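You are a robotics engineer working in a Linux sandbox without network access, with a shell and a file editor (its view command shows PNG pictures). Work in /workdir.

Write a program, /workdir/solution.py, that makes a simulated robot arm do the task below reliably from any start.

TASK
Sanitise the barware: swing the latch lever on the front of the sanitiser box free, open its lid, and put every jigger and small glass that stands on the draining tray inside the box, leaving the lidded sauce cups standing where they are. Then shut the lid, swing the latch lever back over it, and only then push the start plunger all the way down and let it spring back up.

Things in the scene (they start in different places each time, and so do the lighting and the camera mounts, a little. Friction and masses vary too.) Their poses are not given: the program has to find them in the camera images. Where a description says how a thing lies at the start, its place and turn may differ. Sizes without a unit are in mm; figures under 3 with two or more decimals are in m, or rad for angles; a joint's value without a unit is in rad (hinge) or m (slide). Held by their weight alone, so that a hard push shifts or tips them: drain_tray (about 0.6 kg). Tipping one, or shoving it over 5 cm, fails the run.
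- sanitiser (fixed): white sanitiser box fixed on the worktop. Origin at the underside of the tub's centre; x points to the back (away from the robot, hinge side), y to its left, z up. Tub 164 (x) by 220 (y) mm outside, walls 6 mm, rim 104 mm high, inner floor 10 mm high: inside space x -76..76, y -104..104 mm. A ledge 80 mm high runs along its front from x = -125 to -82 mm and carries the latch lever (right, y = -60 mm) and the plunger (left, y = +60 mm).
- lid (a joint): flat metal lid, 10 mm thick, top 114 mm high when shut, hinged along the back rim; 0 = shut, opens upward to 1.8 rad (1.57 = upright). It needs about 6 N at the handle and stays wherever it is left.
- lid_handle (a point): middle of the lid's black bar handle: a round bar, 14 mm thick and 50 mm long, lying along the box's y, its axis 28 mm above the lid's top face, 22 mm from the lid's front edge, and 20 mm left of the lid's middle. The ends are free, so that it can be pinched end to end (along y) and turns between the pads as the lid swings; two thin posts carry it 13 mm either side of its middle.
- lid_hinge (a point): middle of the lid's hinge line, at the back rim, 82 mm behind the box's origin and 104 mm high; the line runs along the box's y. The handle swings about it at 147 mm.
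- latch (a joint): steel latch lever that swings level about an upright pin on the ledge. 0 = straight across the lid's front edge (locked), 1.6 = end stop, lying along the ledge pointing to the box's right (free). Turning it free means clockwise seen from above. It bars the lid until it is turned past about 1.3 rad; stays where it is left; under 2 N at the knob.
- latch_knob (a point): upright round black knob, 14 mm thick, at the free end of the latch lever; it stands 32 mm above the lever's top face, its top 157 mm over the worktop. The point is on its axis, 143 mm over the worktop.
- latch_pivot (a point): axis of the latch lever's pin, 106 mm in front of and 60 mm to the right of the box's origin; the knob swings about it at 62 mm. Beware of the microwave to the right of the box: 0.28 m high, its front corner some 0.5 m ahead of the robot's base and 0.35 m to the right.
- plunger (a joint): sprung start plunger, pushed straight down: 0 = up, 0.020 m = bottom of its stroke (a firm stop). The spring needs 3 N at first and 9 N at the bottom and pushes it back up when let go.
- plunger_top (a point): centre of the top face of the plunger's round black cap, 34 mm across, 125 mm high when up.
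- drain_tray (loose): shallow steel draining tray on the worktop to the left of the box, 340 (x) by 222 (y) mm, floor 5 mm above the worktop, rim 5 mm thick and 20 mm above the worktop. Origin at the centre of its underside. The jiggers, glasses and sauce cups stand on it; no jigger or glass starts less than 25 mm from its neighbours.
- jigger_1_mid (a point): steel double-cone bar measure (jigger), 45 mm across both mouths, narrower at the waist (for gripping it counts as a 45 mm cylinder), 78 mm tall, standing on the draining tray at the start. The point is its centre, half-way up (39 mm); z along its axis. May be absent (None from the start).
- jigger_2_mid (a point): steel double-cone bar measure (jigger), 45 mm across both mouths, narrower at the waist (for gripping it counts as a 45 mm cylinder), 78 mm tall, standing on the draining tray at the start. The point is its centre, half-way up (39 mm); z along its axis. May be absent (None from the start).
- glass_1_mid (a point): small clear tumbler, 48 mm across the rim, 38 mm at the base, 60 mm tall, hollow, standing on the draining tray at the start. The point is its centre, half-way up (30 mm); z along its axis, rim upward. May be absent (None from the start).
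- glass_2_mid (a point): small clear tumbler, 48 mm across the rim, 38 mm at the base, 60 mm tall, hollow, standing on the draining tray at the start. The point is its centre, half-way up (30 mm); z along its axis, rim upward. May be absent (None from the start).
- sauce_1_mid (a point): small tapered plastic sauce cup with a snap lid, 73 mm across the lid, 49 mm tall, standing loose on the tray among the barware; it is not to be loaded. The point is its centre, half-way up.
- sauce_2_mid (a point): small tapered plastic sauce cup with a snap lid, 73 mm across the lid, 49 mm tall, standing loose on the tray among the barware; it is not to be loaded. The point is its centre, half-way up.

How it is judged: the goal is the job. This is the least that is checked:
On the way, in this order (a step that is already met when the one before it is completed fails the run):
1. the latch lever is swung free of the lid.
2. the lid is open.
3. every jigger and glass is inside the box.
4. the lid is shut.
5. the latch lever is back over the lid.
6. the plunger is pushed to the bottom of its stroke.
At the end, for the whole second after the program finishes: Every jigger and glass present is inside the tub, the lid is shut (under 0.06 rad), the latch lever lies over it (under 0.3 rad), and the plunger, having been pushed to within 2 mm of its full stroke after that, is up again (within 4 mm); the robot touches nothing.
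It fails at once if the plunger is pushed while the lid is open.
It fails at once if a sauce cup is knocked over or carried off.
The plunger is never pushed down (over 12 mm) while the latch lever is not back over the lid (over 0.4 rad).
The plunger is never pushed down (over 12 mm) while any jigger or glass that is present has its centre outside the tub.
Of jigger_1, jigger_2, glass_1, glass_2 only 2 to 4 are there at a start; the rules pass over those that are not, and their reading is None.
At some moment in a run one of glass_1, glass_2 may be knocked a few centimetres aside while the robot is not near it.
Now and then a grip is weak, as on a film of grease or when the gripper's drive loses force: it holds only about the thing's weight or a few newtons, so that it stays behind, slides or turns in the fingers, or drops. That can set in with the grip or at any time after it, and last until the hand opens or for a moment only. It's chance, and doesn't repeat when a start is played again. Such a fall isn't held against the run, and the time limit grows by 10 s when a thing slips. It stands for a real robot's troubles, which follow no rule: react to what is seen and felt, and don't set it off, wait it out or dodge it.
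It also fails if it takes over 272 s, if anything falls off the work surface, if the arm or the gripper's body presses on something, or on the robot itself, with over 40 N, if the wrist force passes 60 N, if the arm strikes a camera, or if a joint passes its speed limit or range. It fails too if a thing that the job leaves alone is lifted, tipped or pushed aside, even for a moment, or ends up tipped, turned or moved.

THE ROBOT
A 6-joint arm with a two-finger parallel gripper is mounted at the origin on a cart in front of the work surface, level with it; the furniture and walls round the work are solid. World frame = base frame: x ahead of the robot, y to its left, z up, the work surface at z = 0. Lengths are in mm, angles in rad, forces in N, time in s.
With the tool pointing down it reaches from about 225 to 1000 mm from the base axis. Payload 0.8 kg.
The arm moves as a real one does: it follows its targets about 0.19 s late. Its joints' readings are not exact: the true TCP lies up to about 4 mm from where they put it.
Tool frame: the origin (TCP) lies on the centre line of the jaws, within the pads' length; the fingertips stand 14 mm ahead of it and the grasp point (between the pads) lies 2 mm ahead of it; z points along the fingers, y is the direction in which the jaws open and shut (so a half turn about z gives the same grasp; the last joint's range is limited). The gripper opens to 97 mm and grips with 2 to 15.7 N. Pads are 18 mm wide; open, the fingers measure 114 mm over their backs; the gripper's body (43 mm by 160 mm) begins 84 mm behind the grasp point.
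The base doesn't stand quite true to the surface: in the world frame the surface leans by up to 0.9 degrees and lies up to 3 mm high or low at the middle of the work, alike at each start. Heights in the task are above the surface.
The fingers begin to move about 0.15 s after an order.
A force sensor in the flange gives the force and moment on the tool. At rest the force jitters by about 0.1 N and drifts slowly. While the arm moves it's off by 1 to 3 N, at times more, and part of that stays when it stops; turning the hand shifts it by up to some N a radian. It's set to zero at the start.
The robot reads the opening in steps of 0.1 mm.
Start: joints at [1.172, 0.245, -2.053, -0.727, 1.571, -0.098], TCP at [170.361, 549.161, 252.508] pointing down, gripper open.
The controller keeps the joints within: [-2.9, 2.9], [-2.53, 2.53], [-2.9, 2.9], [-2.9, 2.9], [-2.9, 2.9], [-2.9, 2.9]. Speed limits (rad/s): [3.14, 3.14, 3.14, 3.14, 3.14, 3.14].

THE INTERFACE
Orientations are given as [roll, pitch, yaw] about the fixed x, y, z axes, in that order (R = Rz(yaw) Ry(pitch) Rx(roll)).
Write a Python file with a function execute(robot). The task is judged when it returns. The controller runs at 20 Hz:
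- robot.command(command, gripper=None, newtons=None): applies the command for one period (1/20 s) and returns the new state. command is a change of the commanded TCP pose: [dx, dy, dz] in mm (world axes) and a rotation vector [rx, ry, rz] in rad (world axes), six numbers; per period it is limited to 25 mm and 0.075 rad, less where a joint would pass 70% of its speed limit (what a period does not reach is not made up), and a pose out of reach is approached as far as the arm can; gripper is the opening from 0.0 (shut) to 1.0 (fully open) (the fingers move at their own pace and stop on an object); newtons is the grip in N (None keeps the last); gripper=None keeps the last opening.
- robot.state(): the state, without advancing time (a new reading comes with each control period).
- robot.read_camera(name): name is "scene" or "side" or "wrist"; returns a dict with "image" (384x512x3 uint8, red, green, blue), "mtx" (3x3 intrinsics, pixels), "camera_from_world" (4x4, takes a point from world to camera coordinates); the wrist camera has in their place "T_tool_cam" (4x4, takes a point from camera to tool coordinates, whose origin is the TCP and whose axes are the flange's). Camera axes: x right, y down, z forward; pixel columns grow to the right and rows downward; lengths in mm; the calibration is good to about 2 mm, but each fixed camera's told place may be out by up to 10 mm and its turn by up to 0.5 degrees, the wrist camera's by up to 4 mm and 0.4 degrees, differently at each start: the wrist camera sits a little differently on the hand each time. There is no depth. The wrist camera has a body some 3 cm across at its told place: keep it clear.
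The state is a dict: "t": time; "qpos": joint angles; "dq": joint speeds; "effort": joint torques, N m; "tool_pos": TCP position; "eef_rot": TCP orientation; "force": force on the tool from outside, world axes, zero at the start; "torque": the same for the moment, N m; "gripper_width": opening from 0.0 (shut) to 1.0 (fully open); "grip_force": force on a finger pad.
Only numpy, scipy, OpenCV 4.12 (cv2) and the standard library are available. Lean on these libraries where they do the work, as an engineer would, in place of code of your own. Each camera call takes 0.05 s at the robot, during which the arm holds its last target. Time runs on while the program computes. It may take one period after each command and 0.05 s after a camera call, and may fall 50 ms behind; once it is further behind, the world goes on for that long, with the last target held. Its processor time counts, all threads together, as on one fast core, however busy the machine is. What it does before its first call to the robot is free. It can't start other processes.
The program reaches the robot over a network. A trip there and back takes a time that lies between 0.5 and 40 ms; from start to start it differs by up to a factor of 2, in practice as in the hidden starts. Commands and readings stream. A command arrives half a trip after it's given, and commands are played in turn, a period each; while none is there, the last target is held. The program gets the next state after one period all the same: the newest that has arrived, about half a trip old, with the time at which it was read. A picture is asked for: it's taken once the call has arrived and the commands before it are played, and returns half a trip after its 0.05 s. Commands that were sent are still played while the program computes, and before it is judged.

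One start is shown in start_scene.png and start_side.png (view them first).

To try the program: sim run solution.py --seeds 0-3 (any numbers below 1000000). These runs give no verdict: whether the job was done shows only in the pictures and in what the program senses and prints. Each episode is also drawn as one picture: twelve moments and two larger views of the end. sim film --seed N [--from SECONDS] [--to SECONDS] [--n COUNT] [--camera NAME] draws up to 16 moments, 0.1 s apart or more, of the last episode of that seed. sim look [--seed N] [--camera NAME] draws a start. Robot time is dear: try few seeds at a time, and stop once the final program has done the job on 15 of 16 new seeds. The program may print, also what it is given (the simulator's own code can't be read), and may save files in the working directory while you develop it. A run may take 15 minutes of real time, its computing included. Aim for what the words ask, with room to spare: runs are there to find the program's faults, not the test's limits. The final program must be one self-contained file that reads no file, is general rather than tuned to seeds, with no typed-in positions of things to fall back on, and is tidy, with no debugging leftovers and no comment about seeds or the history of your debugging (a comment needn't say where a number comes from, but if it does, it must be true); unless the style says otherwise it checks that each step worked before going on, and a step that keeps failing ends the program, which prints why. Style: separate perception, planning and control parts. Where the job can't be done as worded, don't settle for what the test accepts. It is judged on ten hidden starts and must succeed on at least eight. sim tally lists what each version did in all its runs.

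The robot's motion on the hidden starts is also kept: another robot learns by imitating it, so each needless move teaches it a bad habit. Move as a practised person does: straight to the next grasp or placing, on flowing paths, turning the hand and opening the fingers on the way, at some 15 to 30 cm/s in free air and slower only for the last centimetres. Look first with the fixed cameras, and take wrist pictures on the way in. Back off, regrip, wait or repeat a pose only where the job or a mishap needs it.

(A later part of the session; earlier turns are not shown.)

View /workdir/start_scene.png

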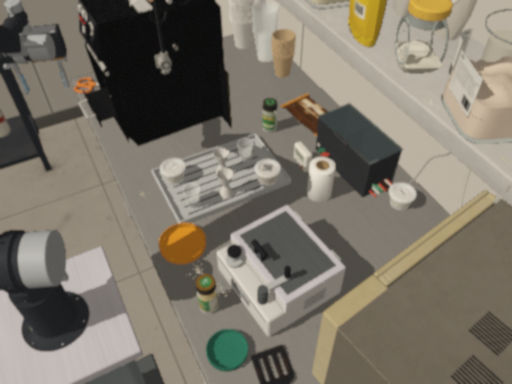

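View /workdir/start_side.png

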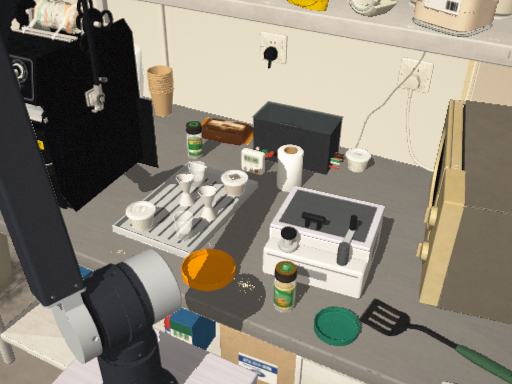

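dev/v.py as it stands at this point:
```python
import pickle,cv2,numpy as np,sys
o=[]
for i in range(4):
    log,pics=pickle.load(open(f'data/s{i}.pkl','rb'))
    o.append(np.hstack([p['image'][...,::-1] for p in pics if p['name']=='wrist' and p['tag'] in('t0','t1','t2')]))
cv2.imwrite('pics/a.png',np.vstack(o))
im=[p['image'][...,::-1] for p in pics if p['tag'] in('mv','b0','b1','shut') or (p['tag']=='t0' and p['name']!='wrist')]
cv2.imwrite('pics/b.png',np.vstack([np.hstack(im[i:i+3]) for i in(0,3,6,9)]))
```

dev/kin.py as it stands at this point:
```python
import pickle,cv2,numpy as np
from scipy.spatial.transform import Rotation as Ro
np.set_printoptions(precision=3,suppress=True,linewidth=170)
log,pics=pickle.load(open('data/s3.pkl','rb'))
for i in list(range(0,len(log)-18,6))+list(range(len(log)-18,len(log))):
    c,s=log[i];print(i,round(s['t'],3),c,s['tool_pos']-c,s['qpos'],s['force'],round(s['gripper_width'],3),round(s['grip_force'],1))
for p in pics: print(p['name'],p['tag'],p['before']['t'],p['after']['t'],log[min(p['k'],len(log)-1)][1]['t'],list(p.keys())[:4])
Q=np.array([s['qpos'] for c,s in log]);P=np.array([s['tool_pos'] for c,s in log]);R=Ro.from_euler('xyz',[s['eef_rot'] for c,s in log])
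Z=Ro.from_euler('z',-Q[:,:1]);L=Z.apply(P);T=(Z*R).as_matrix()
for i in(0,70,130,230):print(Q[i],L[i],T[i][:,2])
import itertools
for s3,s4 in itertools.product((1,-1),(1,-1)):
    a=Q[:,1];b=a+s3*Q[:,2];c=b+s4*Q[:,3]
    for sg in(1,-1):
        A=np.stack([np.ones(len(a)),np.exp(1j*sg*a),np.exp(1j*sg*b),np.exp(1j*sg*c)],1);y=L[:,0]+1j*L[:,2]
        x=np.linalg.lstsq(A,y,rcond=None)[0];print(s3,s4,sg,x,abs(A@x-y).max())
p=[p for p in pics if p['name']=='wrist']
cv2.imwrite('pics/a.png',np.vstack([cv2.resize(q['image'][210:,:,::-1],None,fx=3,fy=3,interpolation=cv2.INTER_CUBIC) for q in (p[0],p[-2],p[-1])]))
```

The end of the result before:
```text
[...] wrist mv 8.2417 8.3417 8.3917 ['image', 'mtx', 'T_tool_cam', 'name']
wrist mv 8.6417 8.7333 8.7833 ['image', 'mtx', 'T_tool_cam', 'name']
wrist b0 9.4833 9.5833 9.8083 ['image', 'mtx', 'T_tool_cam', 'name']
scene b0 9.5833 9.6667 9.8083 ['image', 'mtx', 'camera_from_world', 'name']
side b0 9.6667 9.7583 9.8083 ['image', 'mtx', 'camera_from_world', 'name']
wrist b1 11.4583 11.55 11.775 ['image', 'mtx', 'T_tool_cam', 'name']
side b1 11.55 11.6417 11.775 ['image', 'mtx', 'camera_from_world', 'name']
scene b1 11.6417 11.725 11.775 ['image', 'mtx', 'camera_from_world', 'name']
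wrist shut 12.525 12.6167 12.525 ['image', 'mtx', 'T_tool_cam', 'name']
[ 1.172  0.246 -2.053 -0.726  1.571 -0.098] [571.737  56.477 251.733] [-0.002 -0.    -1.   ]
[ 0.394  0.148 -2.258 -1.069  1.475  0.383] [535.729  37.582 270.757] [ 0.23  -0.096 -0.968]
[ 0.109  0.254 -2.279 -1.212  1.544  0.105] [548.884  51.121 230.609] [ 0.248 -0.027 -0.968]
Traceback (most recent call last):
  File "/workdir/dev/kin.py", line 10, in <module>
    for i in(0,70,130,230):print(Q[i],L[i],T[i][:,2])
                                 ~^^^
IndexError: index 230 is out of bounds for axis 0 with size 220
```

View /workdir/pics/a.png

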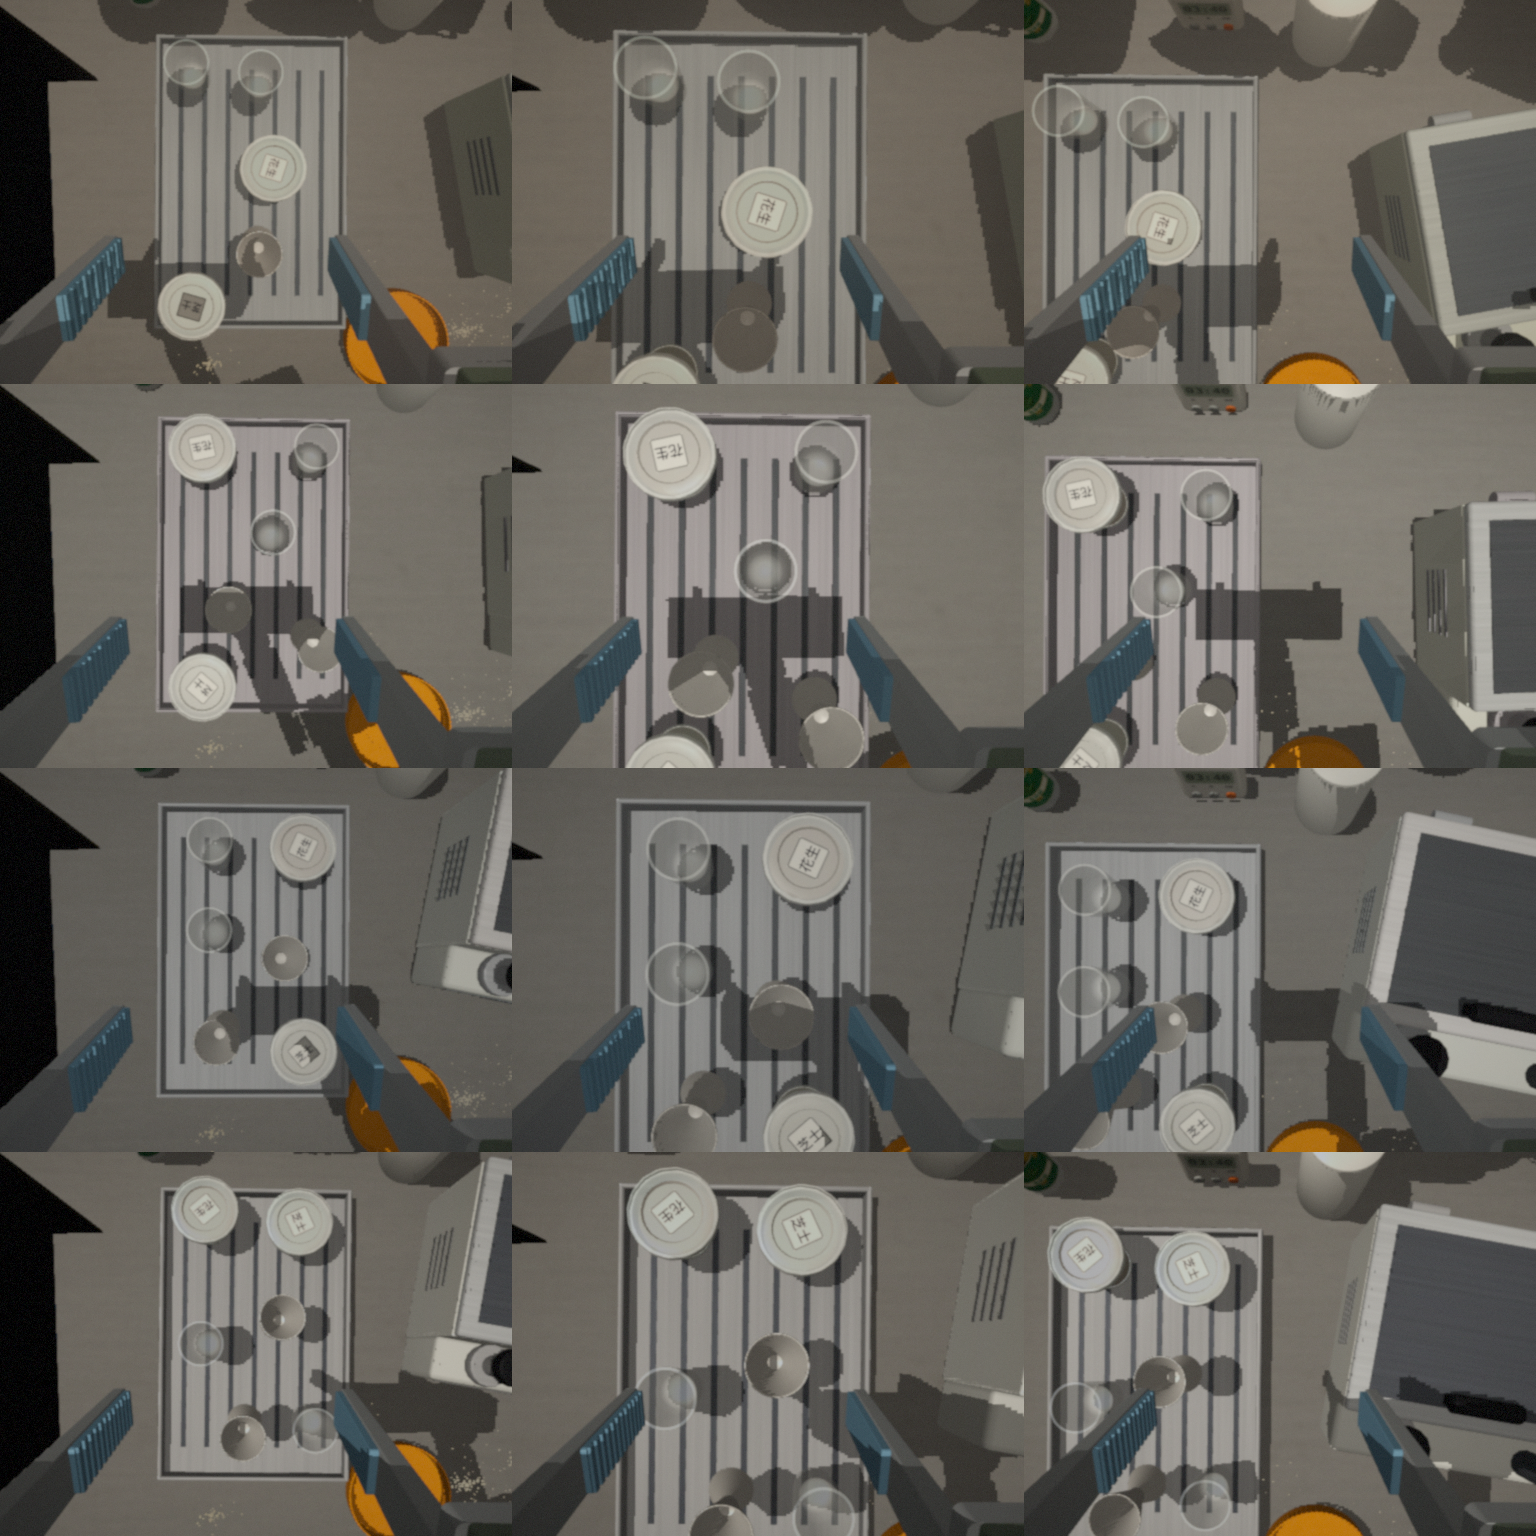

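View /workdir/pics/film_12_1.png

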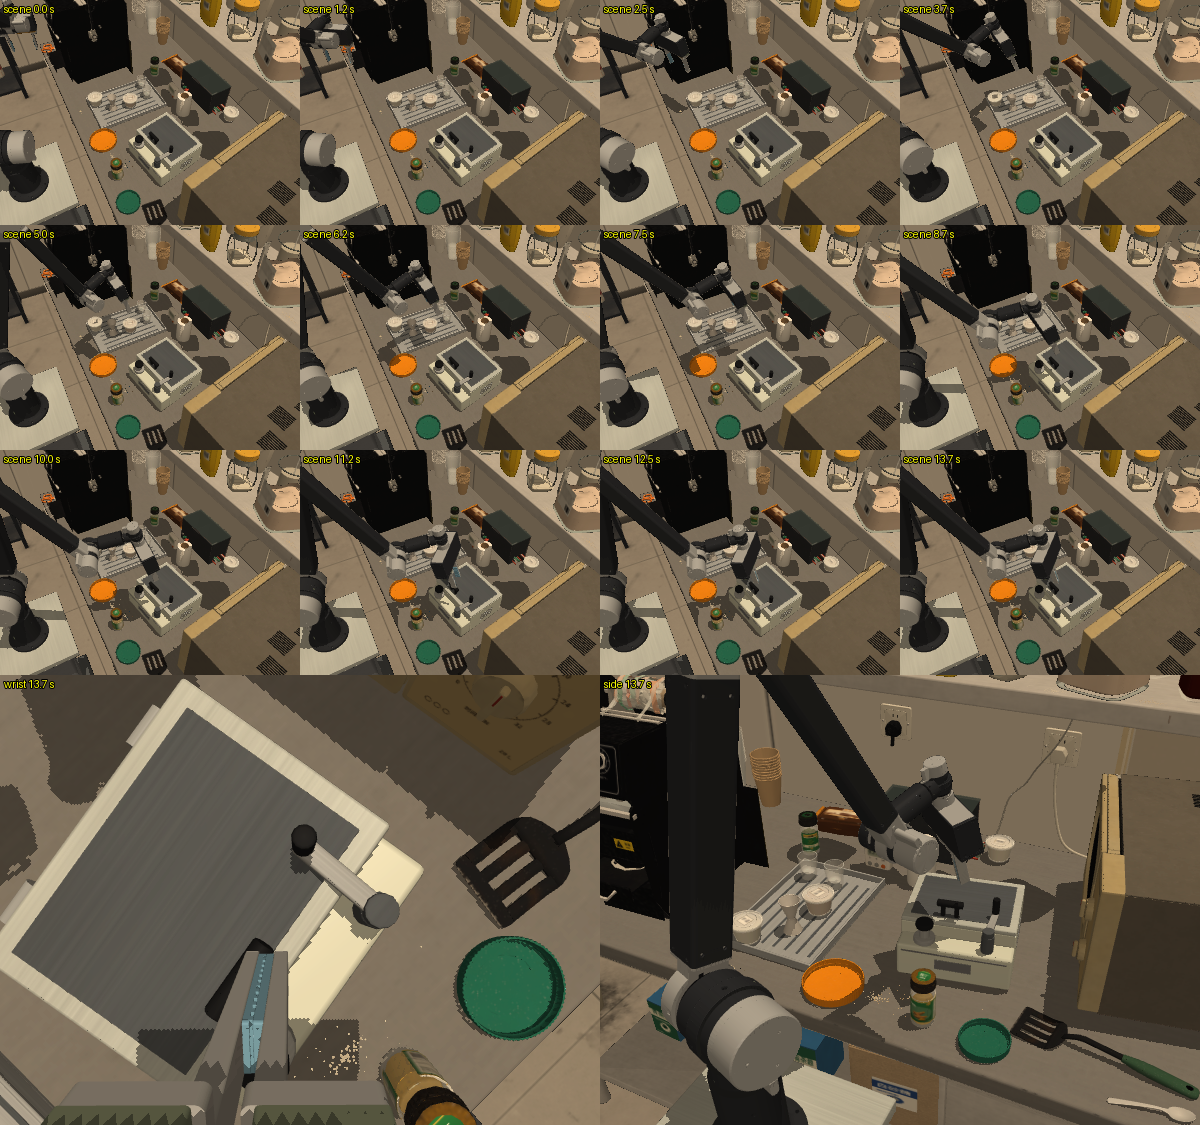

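```bash
cd /workdir; sed -i 's/130,230/130,210/; s/^for i in list(range.*/for i in []:/; /^for p in pics: print/d; s/A=np.stack(\[np.ones(len(a)),/A=np.stack([T[:,0,2]+1j*T[:,2,2],np.ones(len(a)),/' dev/kin.py; python3 dev/kin.py
```

View /workdir/pics/a.png

```text
[ 1.172  0.246 -2.053 -0.726  1.571 -0.098] [571.737  56.477 251.733] [-0.002 -0.    -1.   ]
[ 0.394  0.148 -2.258 -1.069  1.475  0.383] [535.729  37.582 270.757] [ 0.23  -0.096 -0.968]
[ 0.109  0.254 -2.279 -1.212  1.544  0.105] [548.884  51.121 230.609] [ 0.248 -0.027 -0.968]
[-0.348  0.225 -2.375 -1.26   1.466  0.42 ] [508.407  35.856 215.742] [ 0.226 -0.105 -0.968]
1 1 1 [ 393.659 +47.688j  910.61 +862.848j -921.882+119.211j -243.558+524.916j  150.462+151.849j] 16.976396212526346
1 1 -1 [138.545 +85.465j  16.877+260.426j 732.514-150.255j 564.176 +71.715j -49.288 +67.714j] 9.301367951644501
1 -1 1 [ 317.802  +9.553j  870.67 +840.463j -769.768  +5.632j  148.442+365.171j  -79.385+172.267j] 14.643036604765975
1 -1 -1 [161.129 +79.189j  69.898+282.702j 637.129-159.258j 397.186 +39.909j  40.174 +44.166j] 9.242957681861226
-1 1 1 [ 869.505 -279.298j 1409.739+1850.582j -115.746 -463.398j  482.234  -91.171j -676.011 +309.58j ] 16.237844916331106
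-1 1 -1 [197.11  +0.j     0.  +245.5j    0.  +490.55j  -0.  +408.93j  -0.  +147.55j] 1.0267281065914882e-12
-1 -1 1 [ 525.925 -344.322j 1204.828+1467.089j -103.209 -469.227j  106.571 +894.872j -395.424 -352.301j] 11.69057542909052
-1 -1 -1 [194.72 +153.075j   1.873+241.337j   0.157+490.38j    9.549+400.931j  -5.201  -3.18j ] 0.4312572423418527
```

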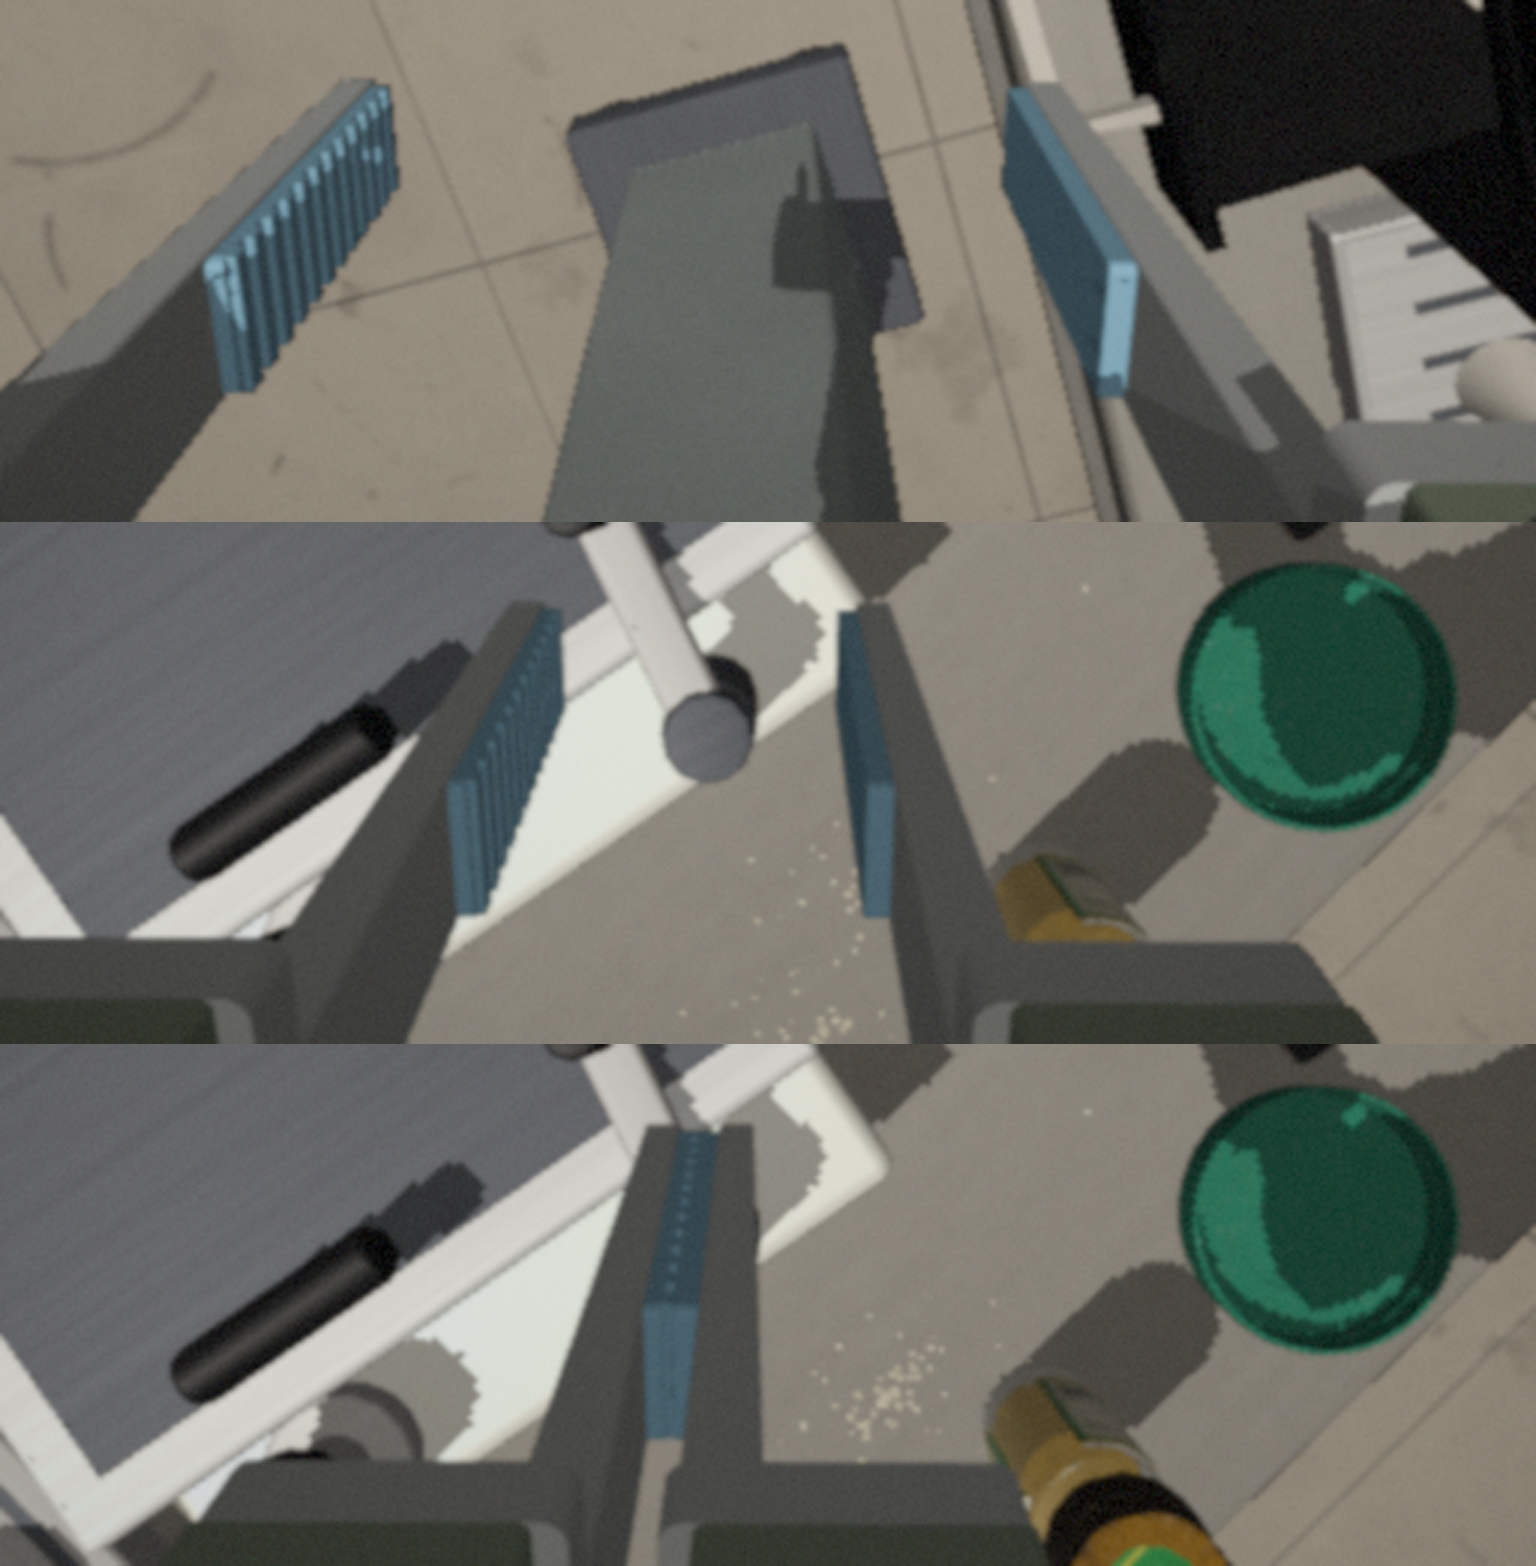

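```bash
cd /workdir; cat > dev/meas.py <<'E'
import pickle,cv2,numpy as np,itertools
from scipy.spatial.transform import Rotation as Ro
from scipy.optimize import least_squares as ls
np.set_printoptions(precision=2,suppress=True,linewidth=170)
D=[pickle.load(open(f'data/p{i}.pkl','rb')) for i in range(8)]
S=[pickle.load(open(f'data/s{i}.pkl','rb')) for i in range(4)]
W=[d['wrist'] for d in D]+[s[1][2] for s in S]
a=np.linspace(0,2*np.pi,24,endpoint=False);U=np.c_[np.cos(a),np.sin(a)]
def sup(c):
    im=c['image'].astype('f4');m=((im[...,2]-im[...,0])>0.16*(im[...,2]+im[...,0])+4).astype('u1')
    n,l,st,ce=cv2.connectedComponentsWithStats(m);k=1+np.argsort(-st[1:,4])[:2];k=k[np.argsort(ce[k,0])]
    return np.array([(np.argwhere(l==j)[:,::-1]@U.T).max(0) for j in k])
def proj(K,T,P):
    q=(P-T[:3,3])@T[:3,:3]@K.T;return q[...,:2]/q[...,2:]
def mod(c,d,g):
    T=c['T_tool_cam'].copy();T[:3,3]+=d
    return np.array([(proj(c['mtx'],T,np.array(list(itertools.product((-g[0],g[0]),(s*g[1],s*g[2]),(g[3],g[4])))))@U.T).max(0) for s in(-1,1)])
sp=[sup(c) for c in W]
r=ls(lambda x:np.r_[np.ravel([mod(c,x[5+3*i:8+3*i],x[:5])-sp[i] for i,c in enumerate(W)]),x[5:]*.1],np.r_[9,48.5,51,14,-30,np.zeros(36)]);print(r.x[:5],r.x[5:].reshape(-1,3).T,r.fun.std())
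r=ls(lambda x:np.r_[np.ravel([mod(c,x[5+3*i:8+3*i],x[:5])-sp[i] for i,c in enumerate(W)]),x[5:]*.1,(x[1]-48.5)*100],np.r_[9,48.5,51,14,-30,np.zeros(36)]);print(r.x[:5],r.x[5:].reshape(-1,3).T,r.fun.std())
off=r.x[5:].reshape(-1,3)[8:]
def tri(d,a,b):
    return ls(lambda P:np.r_[proj(d['scene']['mtx'],np.linalg.inv(d['scene']['camera_from_world']),P)-a,proj(d['side']['mtx'],np.linalg.inv(d['side']['camera_from_world']),P)-b],[500,0,100.])
for n,a,b in[('wand',(166,50),(82,105)),('mw top',(325,293),(436,166)),('spice',(210,263),(281,262)),('roll',(326,151),(278,149)),('tub on shelf',(472,110),(410,25))]:
    r=tri(D[0],a,b);print(n,r.x,r.fun)
def pose(s):
    T=np.eye(4);T[:3,:3]=Ro.from_euler('xyz',s['eef_rot']).as_matrix();T[:3,3]=s['tool_pos'];return T
def rectpts(x0,x1,hy,z,sg):
    u=np.linspace(.08,.92,25);P=[];N=[]
    for x,n in((x0,-1),(x1,1)):P+=[(x,(2*t-1)*hy,z) for t in u];N+=[(n*sg,0,0)]*25
    for n in(-1,1):P+=[(x0+t*(x1-x0),n*hy,z) for t in u];N+=[(0,n*sg,0)]*25
    return np.array(P),np.array(N,float)
def fit(c,T,x):
    g=cv2.GaussianBlur(c['image'].astype('f4').mean(2),(0,0),.7);K=c['mtx']
    def m(x):
        A=rectpts(-82,82,110,114,-1);B=rectpts(x[4],x[5],x[6],114,1);R=Ro.from_euler('zyx',[x[3],x[7],x[8]])
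        return R.apply(np.r_[A[0],B[0]])+x[:3],R.apply(np.r_[A[1],B[1]])
    for w in(25,12,6,3,2):
        P,N=m(x);s=np.arange(-w,w+.01,.1);uv=proj(K,T,P[:,None]+s[:,None]*N[:,None]).astype('f4')
        v=cv2.remap(g,uv,None,cv2.INTER_CUBIC,borderMode=cv2.BORDER_REPLICATE);d=v[:,10:]-v[:,:-10];k=d.argmax(1);ok=d.max(1)>8
        q=uv[np.arange(len(P)),k+5];n=uv[:,-1]-uv[:,0];n/=np.linalg.norm(n,axis=1)[:,None]
        r=ls(lambda y:np.r_[((proj(K,T,m(y)[0])-q)*n).sum(1)[ok],(y[4:]-x[4:])*[1,1,1,100,100]*(30 if w>3 else 0)],x,loss='soft_l1',f_scale=.3);x=r.x
    return x*[1,1,1,57.3,1,1,1,57.3,57.3],np.median(abs(r.fun))
for i,x0 in enumerate([(570,-90,0,.2),(545,-150,0,.03),(555,-35,0,-.2),(555,-35,0,-.17)]):
    for c in S[i][1]:
        if c['name']=='wrist' and c['tag'] in('mv','b0','b1'):
            Tc=c['T_tool_cam'].copy();Tc[:3,3]+=off[i]
            print(i,c['tag'],*fit(c,pose(c['after'])@Tc,np.r_[x0,-70,70,98,0,0]),c['after']['tool_pos']-c['before']['tool_pos'],round(c['after']['t']-c['before']['t'],3))
E
python3 dev/meas.py
```

```text
[   0.28    1.8     1.88 -126.39 -128.06] [[-64.57 -64.55 -38.27 -64.66 -64.54 -64.65 -64.64 -64.72 -38.27 -64.66 -64.57 -64.55]
 [-11.46 -11.44  14.09 -11.42 -11.51 -11.46 -11.37 -11.52  14.09 -11.42 -11.46 -11.44]
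 [  7.37   7.29 -36.38   7.38   7.26   7.44   7.35   6.6  -36.38   7.38   7.37   7.29]] 6.906820155603111
[ 7.24 48.48 45.94 94.73 53.03] [[  -0.6     0.22  341.89   -2.75    0.22   -2.6    -2.47   -4.25  341.89   -2.75   -0.6     0.22]
 [  -3.     -2.25  354.35   -1.96   -4.26   -2.93   -0.74   -4.38  354.35   -1.96   -3.     -2.25]
 [  96.87   94.94 -472.18   97.17   94.19   98.61   96.54   77.05 -472.18   97.17   96.87   94.94]] 8.45560441490837
wand [465.63 442.19 284.59] [ 1.01  3.2  -1.57 -2.46]
mw top [ 438.47 -387.93  299.11] [-1.3  -5.92  4.59  4.61]
spice [ 326.62 -122.08   93.12] [ 0.64  2.69 -1.68 -1.82]
roll [752.24  63.81  90.4 ] [ 0.45  1.69 -1.09 -1.34]
tub on shelf [ 858.9  -238.96  411.14] [-1.06 -3.95  3.08  3.85]
0 mv [ 483.51  178.29 -584.19    0.12  -70.     70.     98.     -0.      0.  ] 0.0 [ -3.55 -14.76   1.61] 0.075
0 mv [1066.82 -446.06  862.2   -28.27 -515.09  803.37 -569.58   -6.06  -61.55] 0.04758420501467242 [ -4.26 -16.51   1.46] 0.083
0 mv [622801.86 126024.29   -958.29    -27.03    -70.       70.       98.       -0.        0.  ] 0.0 [ -3.26 -12.48   1.12] 0.083
0 b0 [ 818.94 -330.42  858.77    8.83  -68.49  -68.09  105.76  -32.38   20.45] 0.29638113688992007 [-0.02 -0.03 -0.03] 0.075
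0 b1 [570.   -90.     0.    11.46 -70.    70.    98.     0.     0.  ] 0.0 [ 0.28  0.24 -0.16] 0.083
1 mv [ 540.44 -154.95  -33.35    0.34  -29.7    70.61   97.68    5.21   -0.58] 0.15763478486080154 [ -3.98 -16.39   1.76] 0.083
1 mv [ 540.65 -164.54  -27.39    0.97  -69.58   71.65   98.3     2.09    0.3 ] 0.38559737748197465 [ -3.79 -14.78   1.34] 0.075
1 mv [ 525.13 -132.69  -22.69    1.93  -71.87   69.95   88.37   11.15    1.81] 0.4081509017902592 [ -2.96 -11.38   1.06] 0.075
1 b0 [ 540.05 -152.54  -46.55    1.26  -74.1    69.85  337.67    5.95    0.11] 0.3653704651401885 [ 0.02 -0.05  0.03] 0.083
1 b1 [ 540.95 -139.62  -22.52    1.54  -71.88   68.5    99.7    -0.2     3.67] 0.13427106513980724 [ 0.32  0.23 -0.14] 0.083
2 mv [572.01 -32.88   4.57 -10.09 -69.71  72.58 100.72  -2.74  -1.19] 1.5303398727785897 [ -4.36 -17.97   1.95] 0.092
2 mv [570.05 -31.36   2.93 -10.32 -72.18  73.26 100.76  -2.07   2.95] 0.1859237550102423 [ -4.25 -16.26   1.43] 0.083
2 mv [557.09 -51.59   7.31 -12.49 -73.38  72.78 101.27   3.74  -0.53] 0.16421918419541592 [ -3.27 -12.6    1.14] 0.083
2 b0 [549.39 -49.19  25.74 -13.73 -71.2   71.89 102.08   4.31   2.15] 0.9609804714191132 [-0.04 -0.05 -0.03] 0.092
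2 b1 [412.95 -99.99 146.72  22.62  22.11  79.39 101.35  28.11  -8.68] 0.15564056567303197 [ 0.29  0.26 -0.2 ] 0.083
3 mv [594.41 -42.71  17.81  -6.9  -69.96  74.92 100.48 -19.93  -3.41] 0.7828019020806181 [ -4.37 -17.88   1.87] 0.092
3 mv [567.98 -29.95  -3.3   -9.14 -72.31  72.99 100.3   -0.9    2.48] 0.35305023350301434 [ -5.03 -19.5    1.79] 0.1
3 mv [566.87 -41.02   2.88  -8.77 -70.81  73.46 100.26  -3.98   3.  ] 0.18227873434296948 [ -3.53 -13.73   1.24] 0.092
3 b0 [557.4  -46.36  13.91  -9.32 -78.97  73.82 101.05  -2.18   1.39] 0.2054604636487482 [-0.03 -0.05 -0.02] 0.1
3 b1 [551.23 -40.59   7.86  -0.15 -66.6   66.86 100.54  -2.23   6.46] 0.15128571386561518 [ 0.29  0.3  -0.23] 0.092
```

```bash
cd /workdir; cat > dev/v.py <<'E'
import pickle,cv2,numpy as np
d=pickle.load(open('data/p0.pkl','rb'))
cv2.imwrite('pics/a.png',cv2.resize(np.vstack([d['scene']['image'][:230],d['side']['image'][:230]])[...,::-1],None,fx=3,fy=3,interpolation=cv2.INTER_CUBIC))
E
python3 dev/v.py
```

View /workdir/pics/a.png

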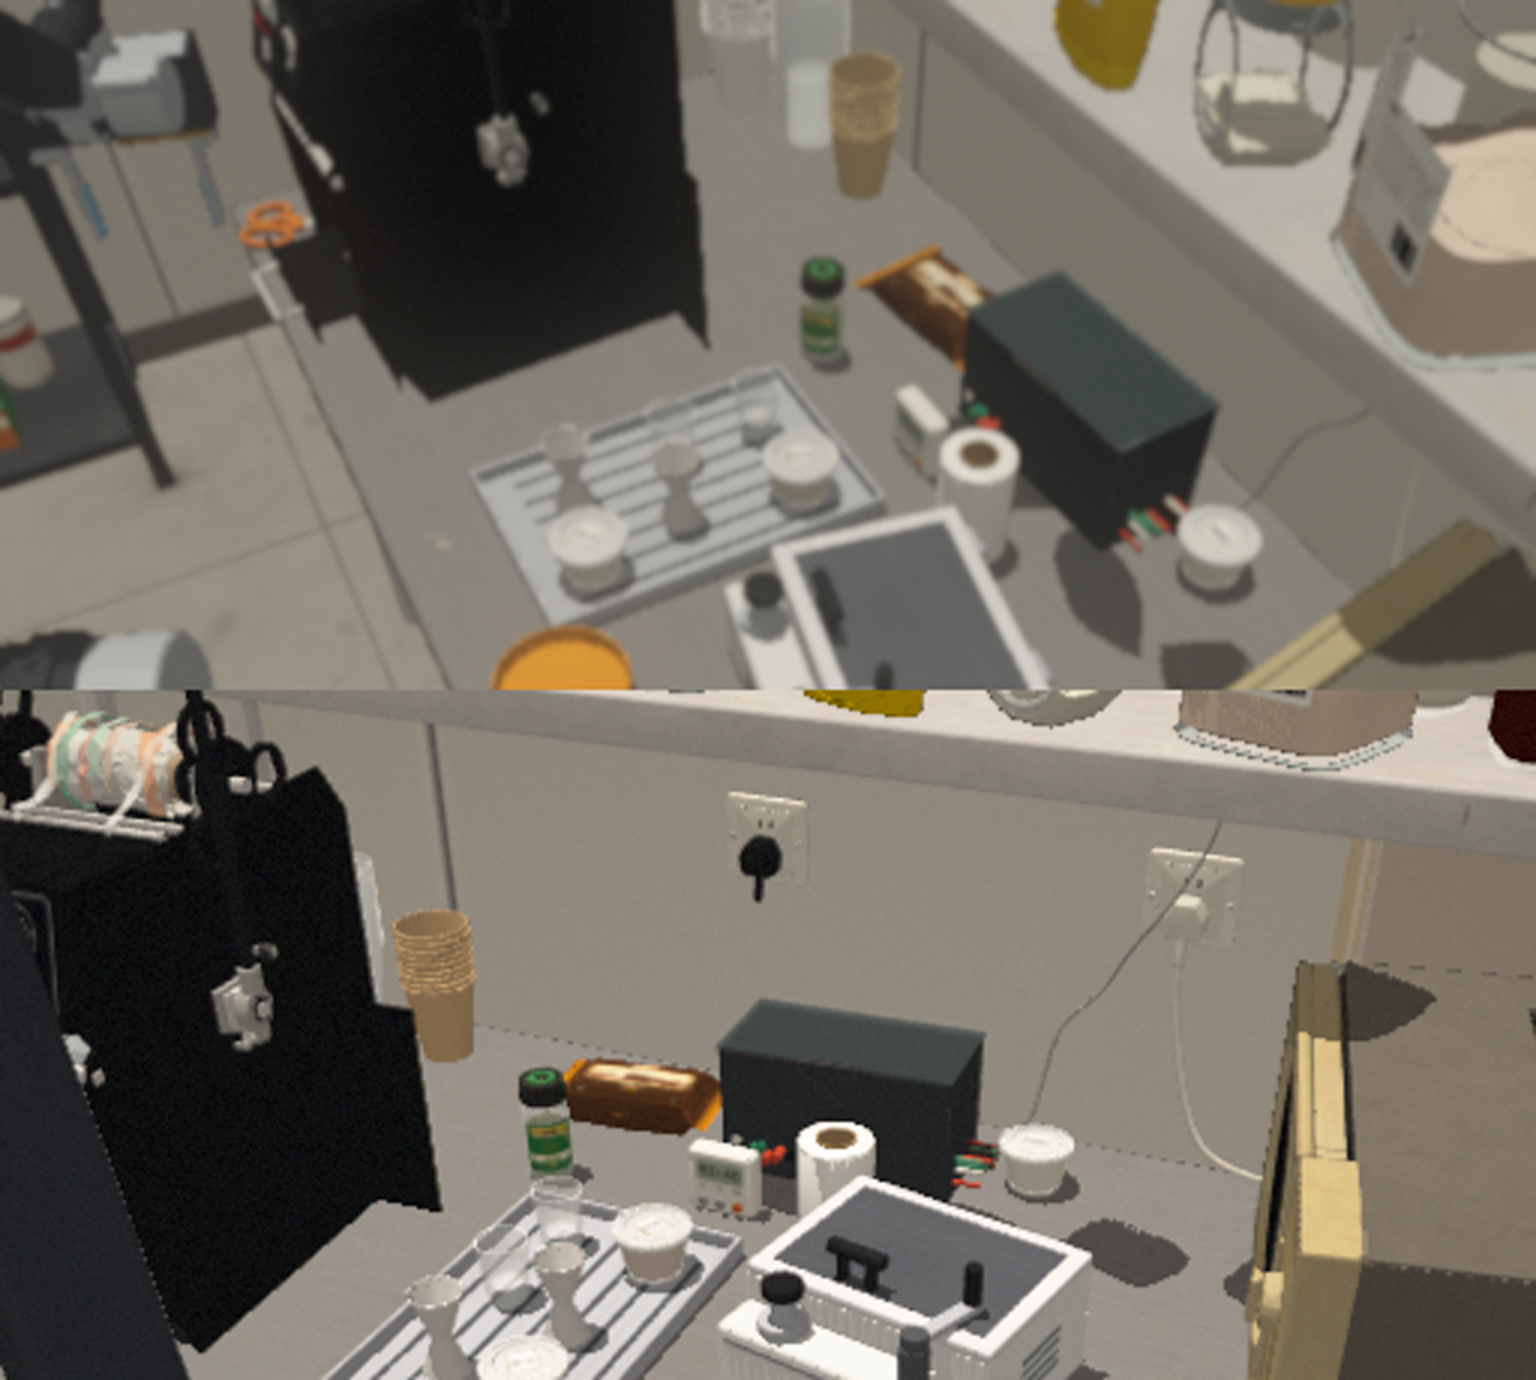

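```bash
cd /workdir; python3 - <<'E'
import pickle,numpy as np
d=pickle.load(open('data/p0.pkl','rb'))
pl=[np.cross([a[0]/3,a[1]/3,1],[b[0]/3,b[1]/3,1])@d[n]['mtx']@d[n]['camera_from_world'][:3] for n,a,b in(('scene',(870,0),(1536,555)),('side',(430,32),(1536,165)))]
pl=np.array(pl)
for y in(-200,0,200,400):print(y,np.linalg.solve(pl[:,[0,2]],-pl[:,3]-pl[:,1]*y))
E
python3 - <<'E'
s=open('/workdir/dev/meas.py').read()
s=s.replace("n,l,st,ce=","m[:225]=0;m[355:]=0;m[:,400:]=0;m[:,150:315]=0;m[im[...,2]<40]=0;m=cv2.morphologyEx(m,cv2.MORPH_OPEN,np.ones((3,3)));n,l,st,ce=")
s=s.replace("for i,x0 in enumerate([(570,-90,0,.2),(545,-150,0,.03),(555,-35,0,-.2),(555,-35,0,-.17)]):",'''def coarse(c):
    t=np.ones((41,55),'f4');t[2:-2,2:-2]=.5;t[3:-3,3:-3]=0;best=(-1,);g=c['image'].astype('f4').mean(2)
    for yaw in np.arange(-.5,.51,.04):
        co,si=np.cos(yaw),np.sin(yaw);A=np.array([[co,-si,550],[si,co,0],[0,0,114],[0,0,1]])@[[0,4,-300],[4,0,-400],[0,0,1]]
        r=cv2.matchTemplate(cv2.warpPerspective(g,c['mtx']@c['camera_from_world'][:3]@A,(200,150),flags=17),t,cv2.TM_CCOEFF_NORMED);_,v,_,l=cv2.minMaxLoc(r)
        if v>best[0]:best=(v,*(A@[l[0]+27,l[1]+20,1])[:2],0,yaw)
    return np.array(best)
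for d in D:print(coarse(d['scene']),coarse(d['side']))
for i in range(4):
    x0=(coarse(S[i][1][0])+coarse(S[i][1][1]))[1:]/2;print(x0)''').replace("(25,12,6,3,2)","(12,9,6,3,2)").replace("-70,70,98","-72,72,100")
open('/workdir/dev/meas.py','w').write(s)
E
python3 dev/meas.py
```

```text
-200 [774.28715008 407.40539154]
0 [773.86812932 409.71722352]
200 [773.44910856 412.0290555 ]
400 [773.03008779 414.34088747]
Traceback (most recent call last):
  File "/workdir/dev/meas.py", line 19, in <module>
    r=ls(lambda x:np.r_[np.ravel([mod(c,x[5+3*i:8+3*i],x[:5])-sp[i] for i,c in enumerate(W)]),x[5:]*.1],np.r_[9,48.5,51,14,-30,np.zeros(36)]);print(r.x[:5],r.x[5:].reshape(-1,3).T,r.fun.std())
  File "/workdir/dev/meas.py", line 19, in <lambda>
    r=ls(lambda x:np.r_[np.ravel([mod(c,x[5+3*i:8+3*i],x[:5])-sp[i] for i,c in enumerate(W)]),x[5:]*.1],np.r_[9,48.5,51,14,-30,np.zeros(36)]);print(r.x[:5],r.x[5:].reshape(-1,3).T,r.fun.std())
                                  ~~~~~~~~~~~~~~~~~~~~~~~~~~~^~~~~~
ValueError: operands could not be broadcast together with shapes (2,24) (0,)
```

```bash
cd /workdir; python3 - <<'E'
s=open('/workdir/dev/meas.py').read()
s=s.replace("im=c['image'].astype('f4');m=((im[...,2]-im[...,0])>0.16*(im[...,2]+im[...,0])+4).astype('u1')","im=c['image'].astype('f4');b=cv2.GaussianBlur((im[...,2]-im[...,0])/(im[...,2]+im[...,0]+30),(0,0),.8);lo=np.median(b);hi=np.percentile(b,99);print(lo,hi);m=(b>(lo+hi)/2).astype('u1')").replace("m[im[...,2]<40]=0;","")
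open('/workdir/dev/meas.py','w').write(s)
E
python3 dev/meas.py
```

```text
-0.046939313 0.18193074
-0.060876142 0.17025186
-0.083062336 0.14630769
-0.055686127 0.1630212
-0.008856352 0.16248015
-0.026686605 0.18599728
-0.035186328 0.16987282
-0.0055362685 0.15391287
-0.083062336 0.14630769
-0.055686127 0.1630212
-0.046939313 0.18193074
-0.060876142 0.17025186
[  8.04  47.09  49.84   6.32 -41.07] [[ 1.43  2.02  0.96 -0.86 -1.25 -0.53 -0.43 -3.36  0.96 -0.86  1.43  2.02]
 [-2.68 -1.97  1.1  -1.6  -1.53 -2.68 -0.4  -2.47  1.1  -1.6  -2.68 -1.97]
 [ 0.72 -0.79  0.21  1.26 -3.47  2.51  0.31 -2.16  0.21  1.26  0.72 -0.79]] 0.5331865832244987
[  8.28  48.5   51.33  10.68 -38.13] [[ 3.49  4.09  3.    1.13  0.72  1.47  1.57 -1.45  3.    1.13  3.49  4.09]
 [-2.4  -1.67  1.49 -1.3  -1.23 -2.41 -0.06 -2.19  1.49 -1.3  -2.4  -1.67]
 [ 0.74 -0.81  0.22  1.3  -3.57  2.59  0.32 -2.23  0.22  1.3   0.74 -0.81]] 0.53353859910439
wand [465.63 442.19 284.59] [ 1.01  3.2  -1.57 -2.46]
mw top [ 438.47 -387.93  299.11] [-1.3  -5.92  4.59  4.61]
spice [ 326.62 -122.08   93.12] [ 0.64  2.69 -1.68 -1.82]
roll [752.24  63.81  90.4 ] [ 0.45  1.69 -1.09 -1.34]
tub on shelf [ 858.9  -238.96  411.14] [-1.06 -3.95  3.08  3.85]
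[  0.83 584.16 -85.52   0.    -0.22] [  0.6  558.12 -91.99   0.    -0.22]
[  0.76 579.33 -62.26   0.    -0.18] [  0.78 591.85 -60.47   0.    -0.18]
[   0.76  560.39 -124.14    0.      0.18] [   0.63  544.65 -134.06    0.      0.14]
[   0.75  545.2  -160.13    0.      0.02] [   0.72  545.2  -160.13    0.      0.02]
[  0.79 536.03 -99.1    0.    -0.18] [   0.69  526.73 -105.54    0.     -0.18]
[   0.82  583.21 -114.2     0.     -0.06] [   0.81  591.2  -114.68    0.     -0.06]
[  0.77 571.64 -75.76   0.    -0.14] [  0.72 568.8  -67.28   0.    -0.14]
[   0.76  600.12 -101.51    0.     -0.1 ] [  0.74 600.91 -93.55   0.    -0.1 ]
[ 552.52 -129.1     0.      0.16]
0 mv [ 548.09 -147.05   -1.06    9.16  -77.06   67.45   95.36    4.33   -5.69] 0.3332662325619796 [ -3.55 -14.76   1.61] 0.075
0 mv [ 554.1  -135.66   -3.26    9.92  -68.67   68.08   96.11    0.23    0.74] 0.3342768721459888 [ -4.26 -16.51   1.46] 0.083
0 mv [ 555.74 -133.44   -4.98    9.86  -68.84   67.87   96.38    0.3     0.  ] 0.20774502631307085 [ -3.26 -12.48   1.12] 0.083
0 b0 [ 557.14 -124.07   -5.58    9.94  -68.83   67.87   96.42    1.      0.21] 0.2364954350450066 [-0.02 -0.03 -0.03] 0.075
0 b1 [ 558.19 -122.73   -4.54   10.02  -68.25   68.1    96.36    0.66    0.63] 0.20177533225729533 [ 0.28  0.24 -0.16] 0.083
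[ 545.2  -160.13    0.      0.02]
1 mv [ 540.38 -174.23   -2.94    0.56  -75.17   67.73   95.4     2.82   -0.51] 0.1983245873670346 [ -3.98 -16.39   1.76] 0.083
1 mv [ 602.74 -161.48   75.51    1.64  -63.9    72.81 1093.14  -38.94    0.9 ] 0.5876384961483292 [ -3.79 -14.78   1.34] 0.075
1 mv [ 547.09 -166.93   -4.87    1.53  -67.77   68.07   96.2     0.09    0.92] 0.271930336585417 [ -2.96 -11.38   1.06] 0.075
1 b0 [ 549.32 -158.83   -5.13    1.58  -67.52   68.3    96.18   -0.04    1.09] 0.1842833220223087 [ 0.02 -0.05  0.03] 0.083
1 b1 [ 550.16 -158.15   -5.3     1.59  -68.1    68.09   96.38    0.37    1.  ] 0.220345978353767 [ 0.32  0.23 -0.14] 0.083
[571.14 -88.75   0.    -0.22]
2 mv [570.13 -97.49  14.91 -11.57 -73.95  68.55  95.77   3.79   1.02] 0.22635549433234375 [ -4.36 -17.97   1.95] 0.092
2 mv [583.27 -97.87  -3.8  -11.43 -67.73  68.05  96.01   0.51   0.93] 0.2586699247173988 [ -4.25 -16.26   1.43] 0.083
2 mv [583.79 -95.    -3.62 -11.49  32.77  67.79  96.43   0.97   1.07] 0.23624595373482274 [ -3.27 -12.6    1.14] 0.083
2 b0 [586.46 -87.96  -3.26 -11.43 205.92  68.47  96.85  -0.16   0.53] 0.16256915285074255 [-0.04 -0.05 -0.03] 0.092
2 b1 [590.64 -87.28   1.26 -11.11 -75.91  69.16  95.35  -4.16   0.45] 0.1587304300565917 [ 0.29  0.26 -0.2 ] 0.083
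[585.59 -61.36   0.    -0.18]
3 mv [591.7  -65.68  -9.83 -10.12 -69.6   68.64  95.11  -3.18  -0.11] 0.25952637828402747 [ -4.37 -17.88   1.87] 0.092
3 mv [601.76 -55.    -8.39 -10.29 -67.39  69.39 105.83  -8.44  -1.4 ] 0.3349902915598251 [ -5.03 -19.5    1.79] 0.1
3 mv [615.59 -65.45  -4.6  -10.54 -66.45  70.27  96.54 -17.48  -2.61] 0.2568117082681146 [ -3.53 -13.73   1.24] 0.092
3 b0 [584.71 -72.36  -5.09  -9.85 -68.37  67.97  95.93   0.6    1.63] 0.28201143810821494 [-0.03 -0.05 -0.02] 0.1
3 b1 [583.09 -71.82  -4.6   -9.97 -69.04  68.16  95.39   1.83   1.47] 0.18456281426584578 [ 0.29  0.3  -0.23] 0.092
```

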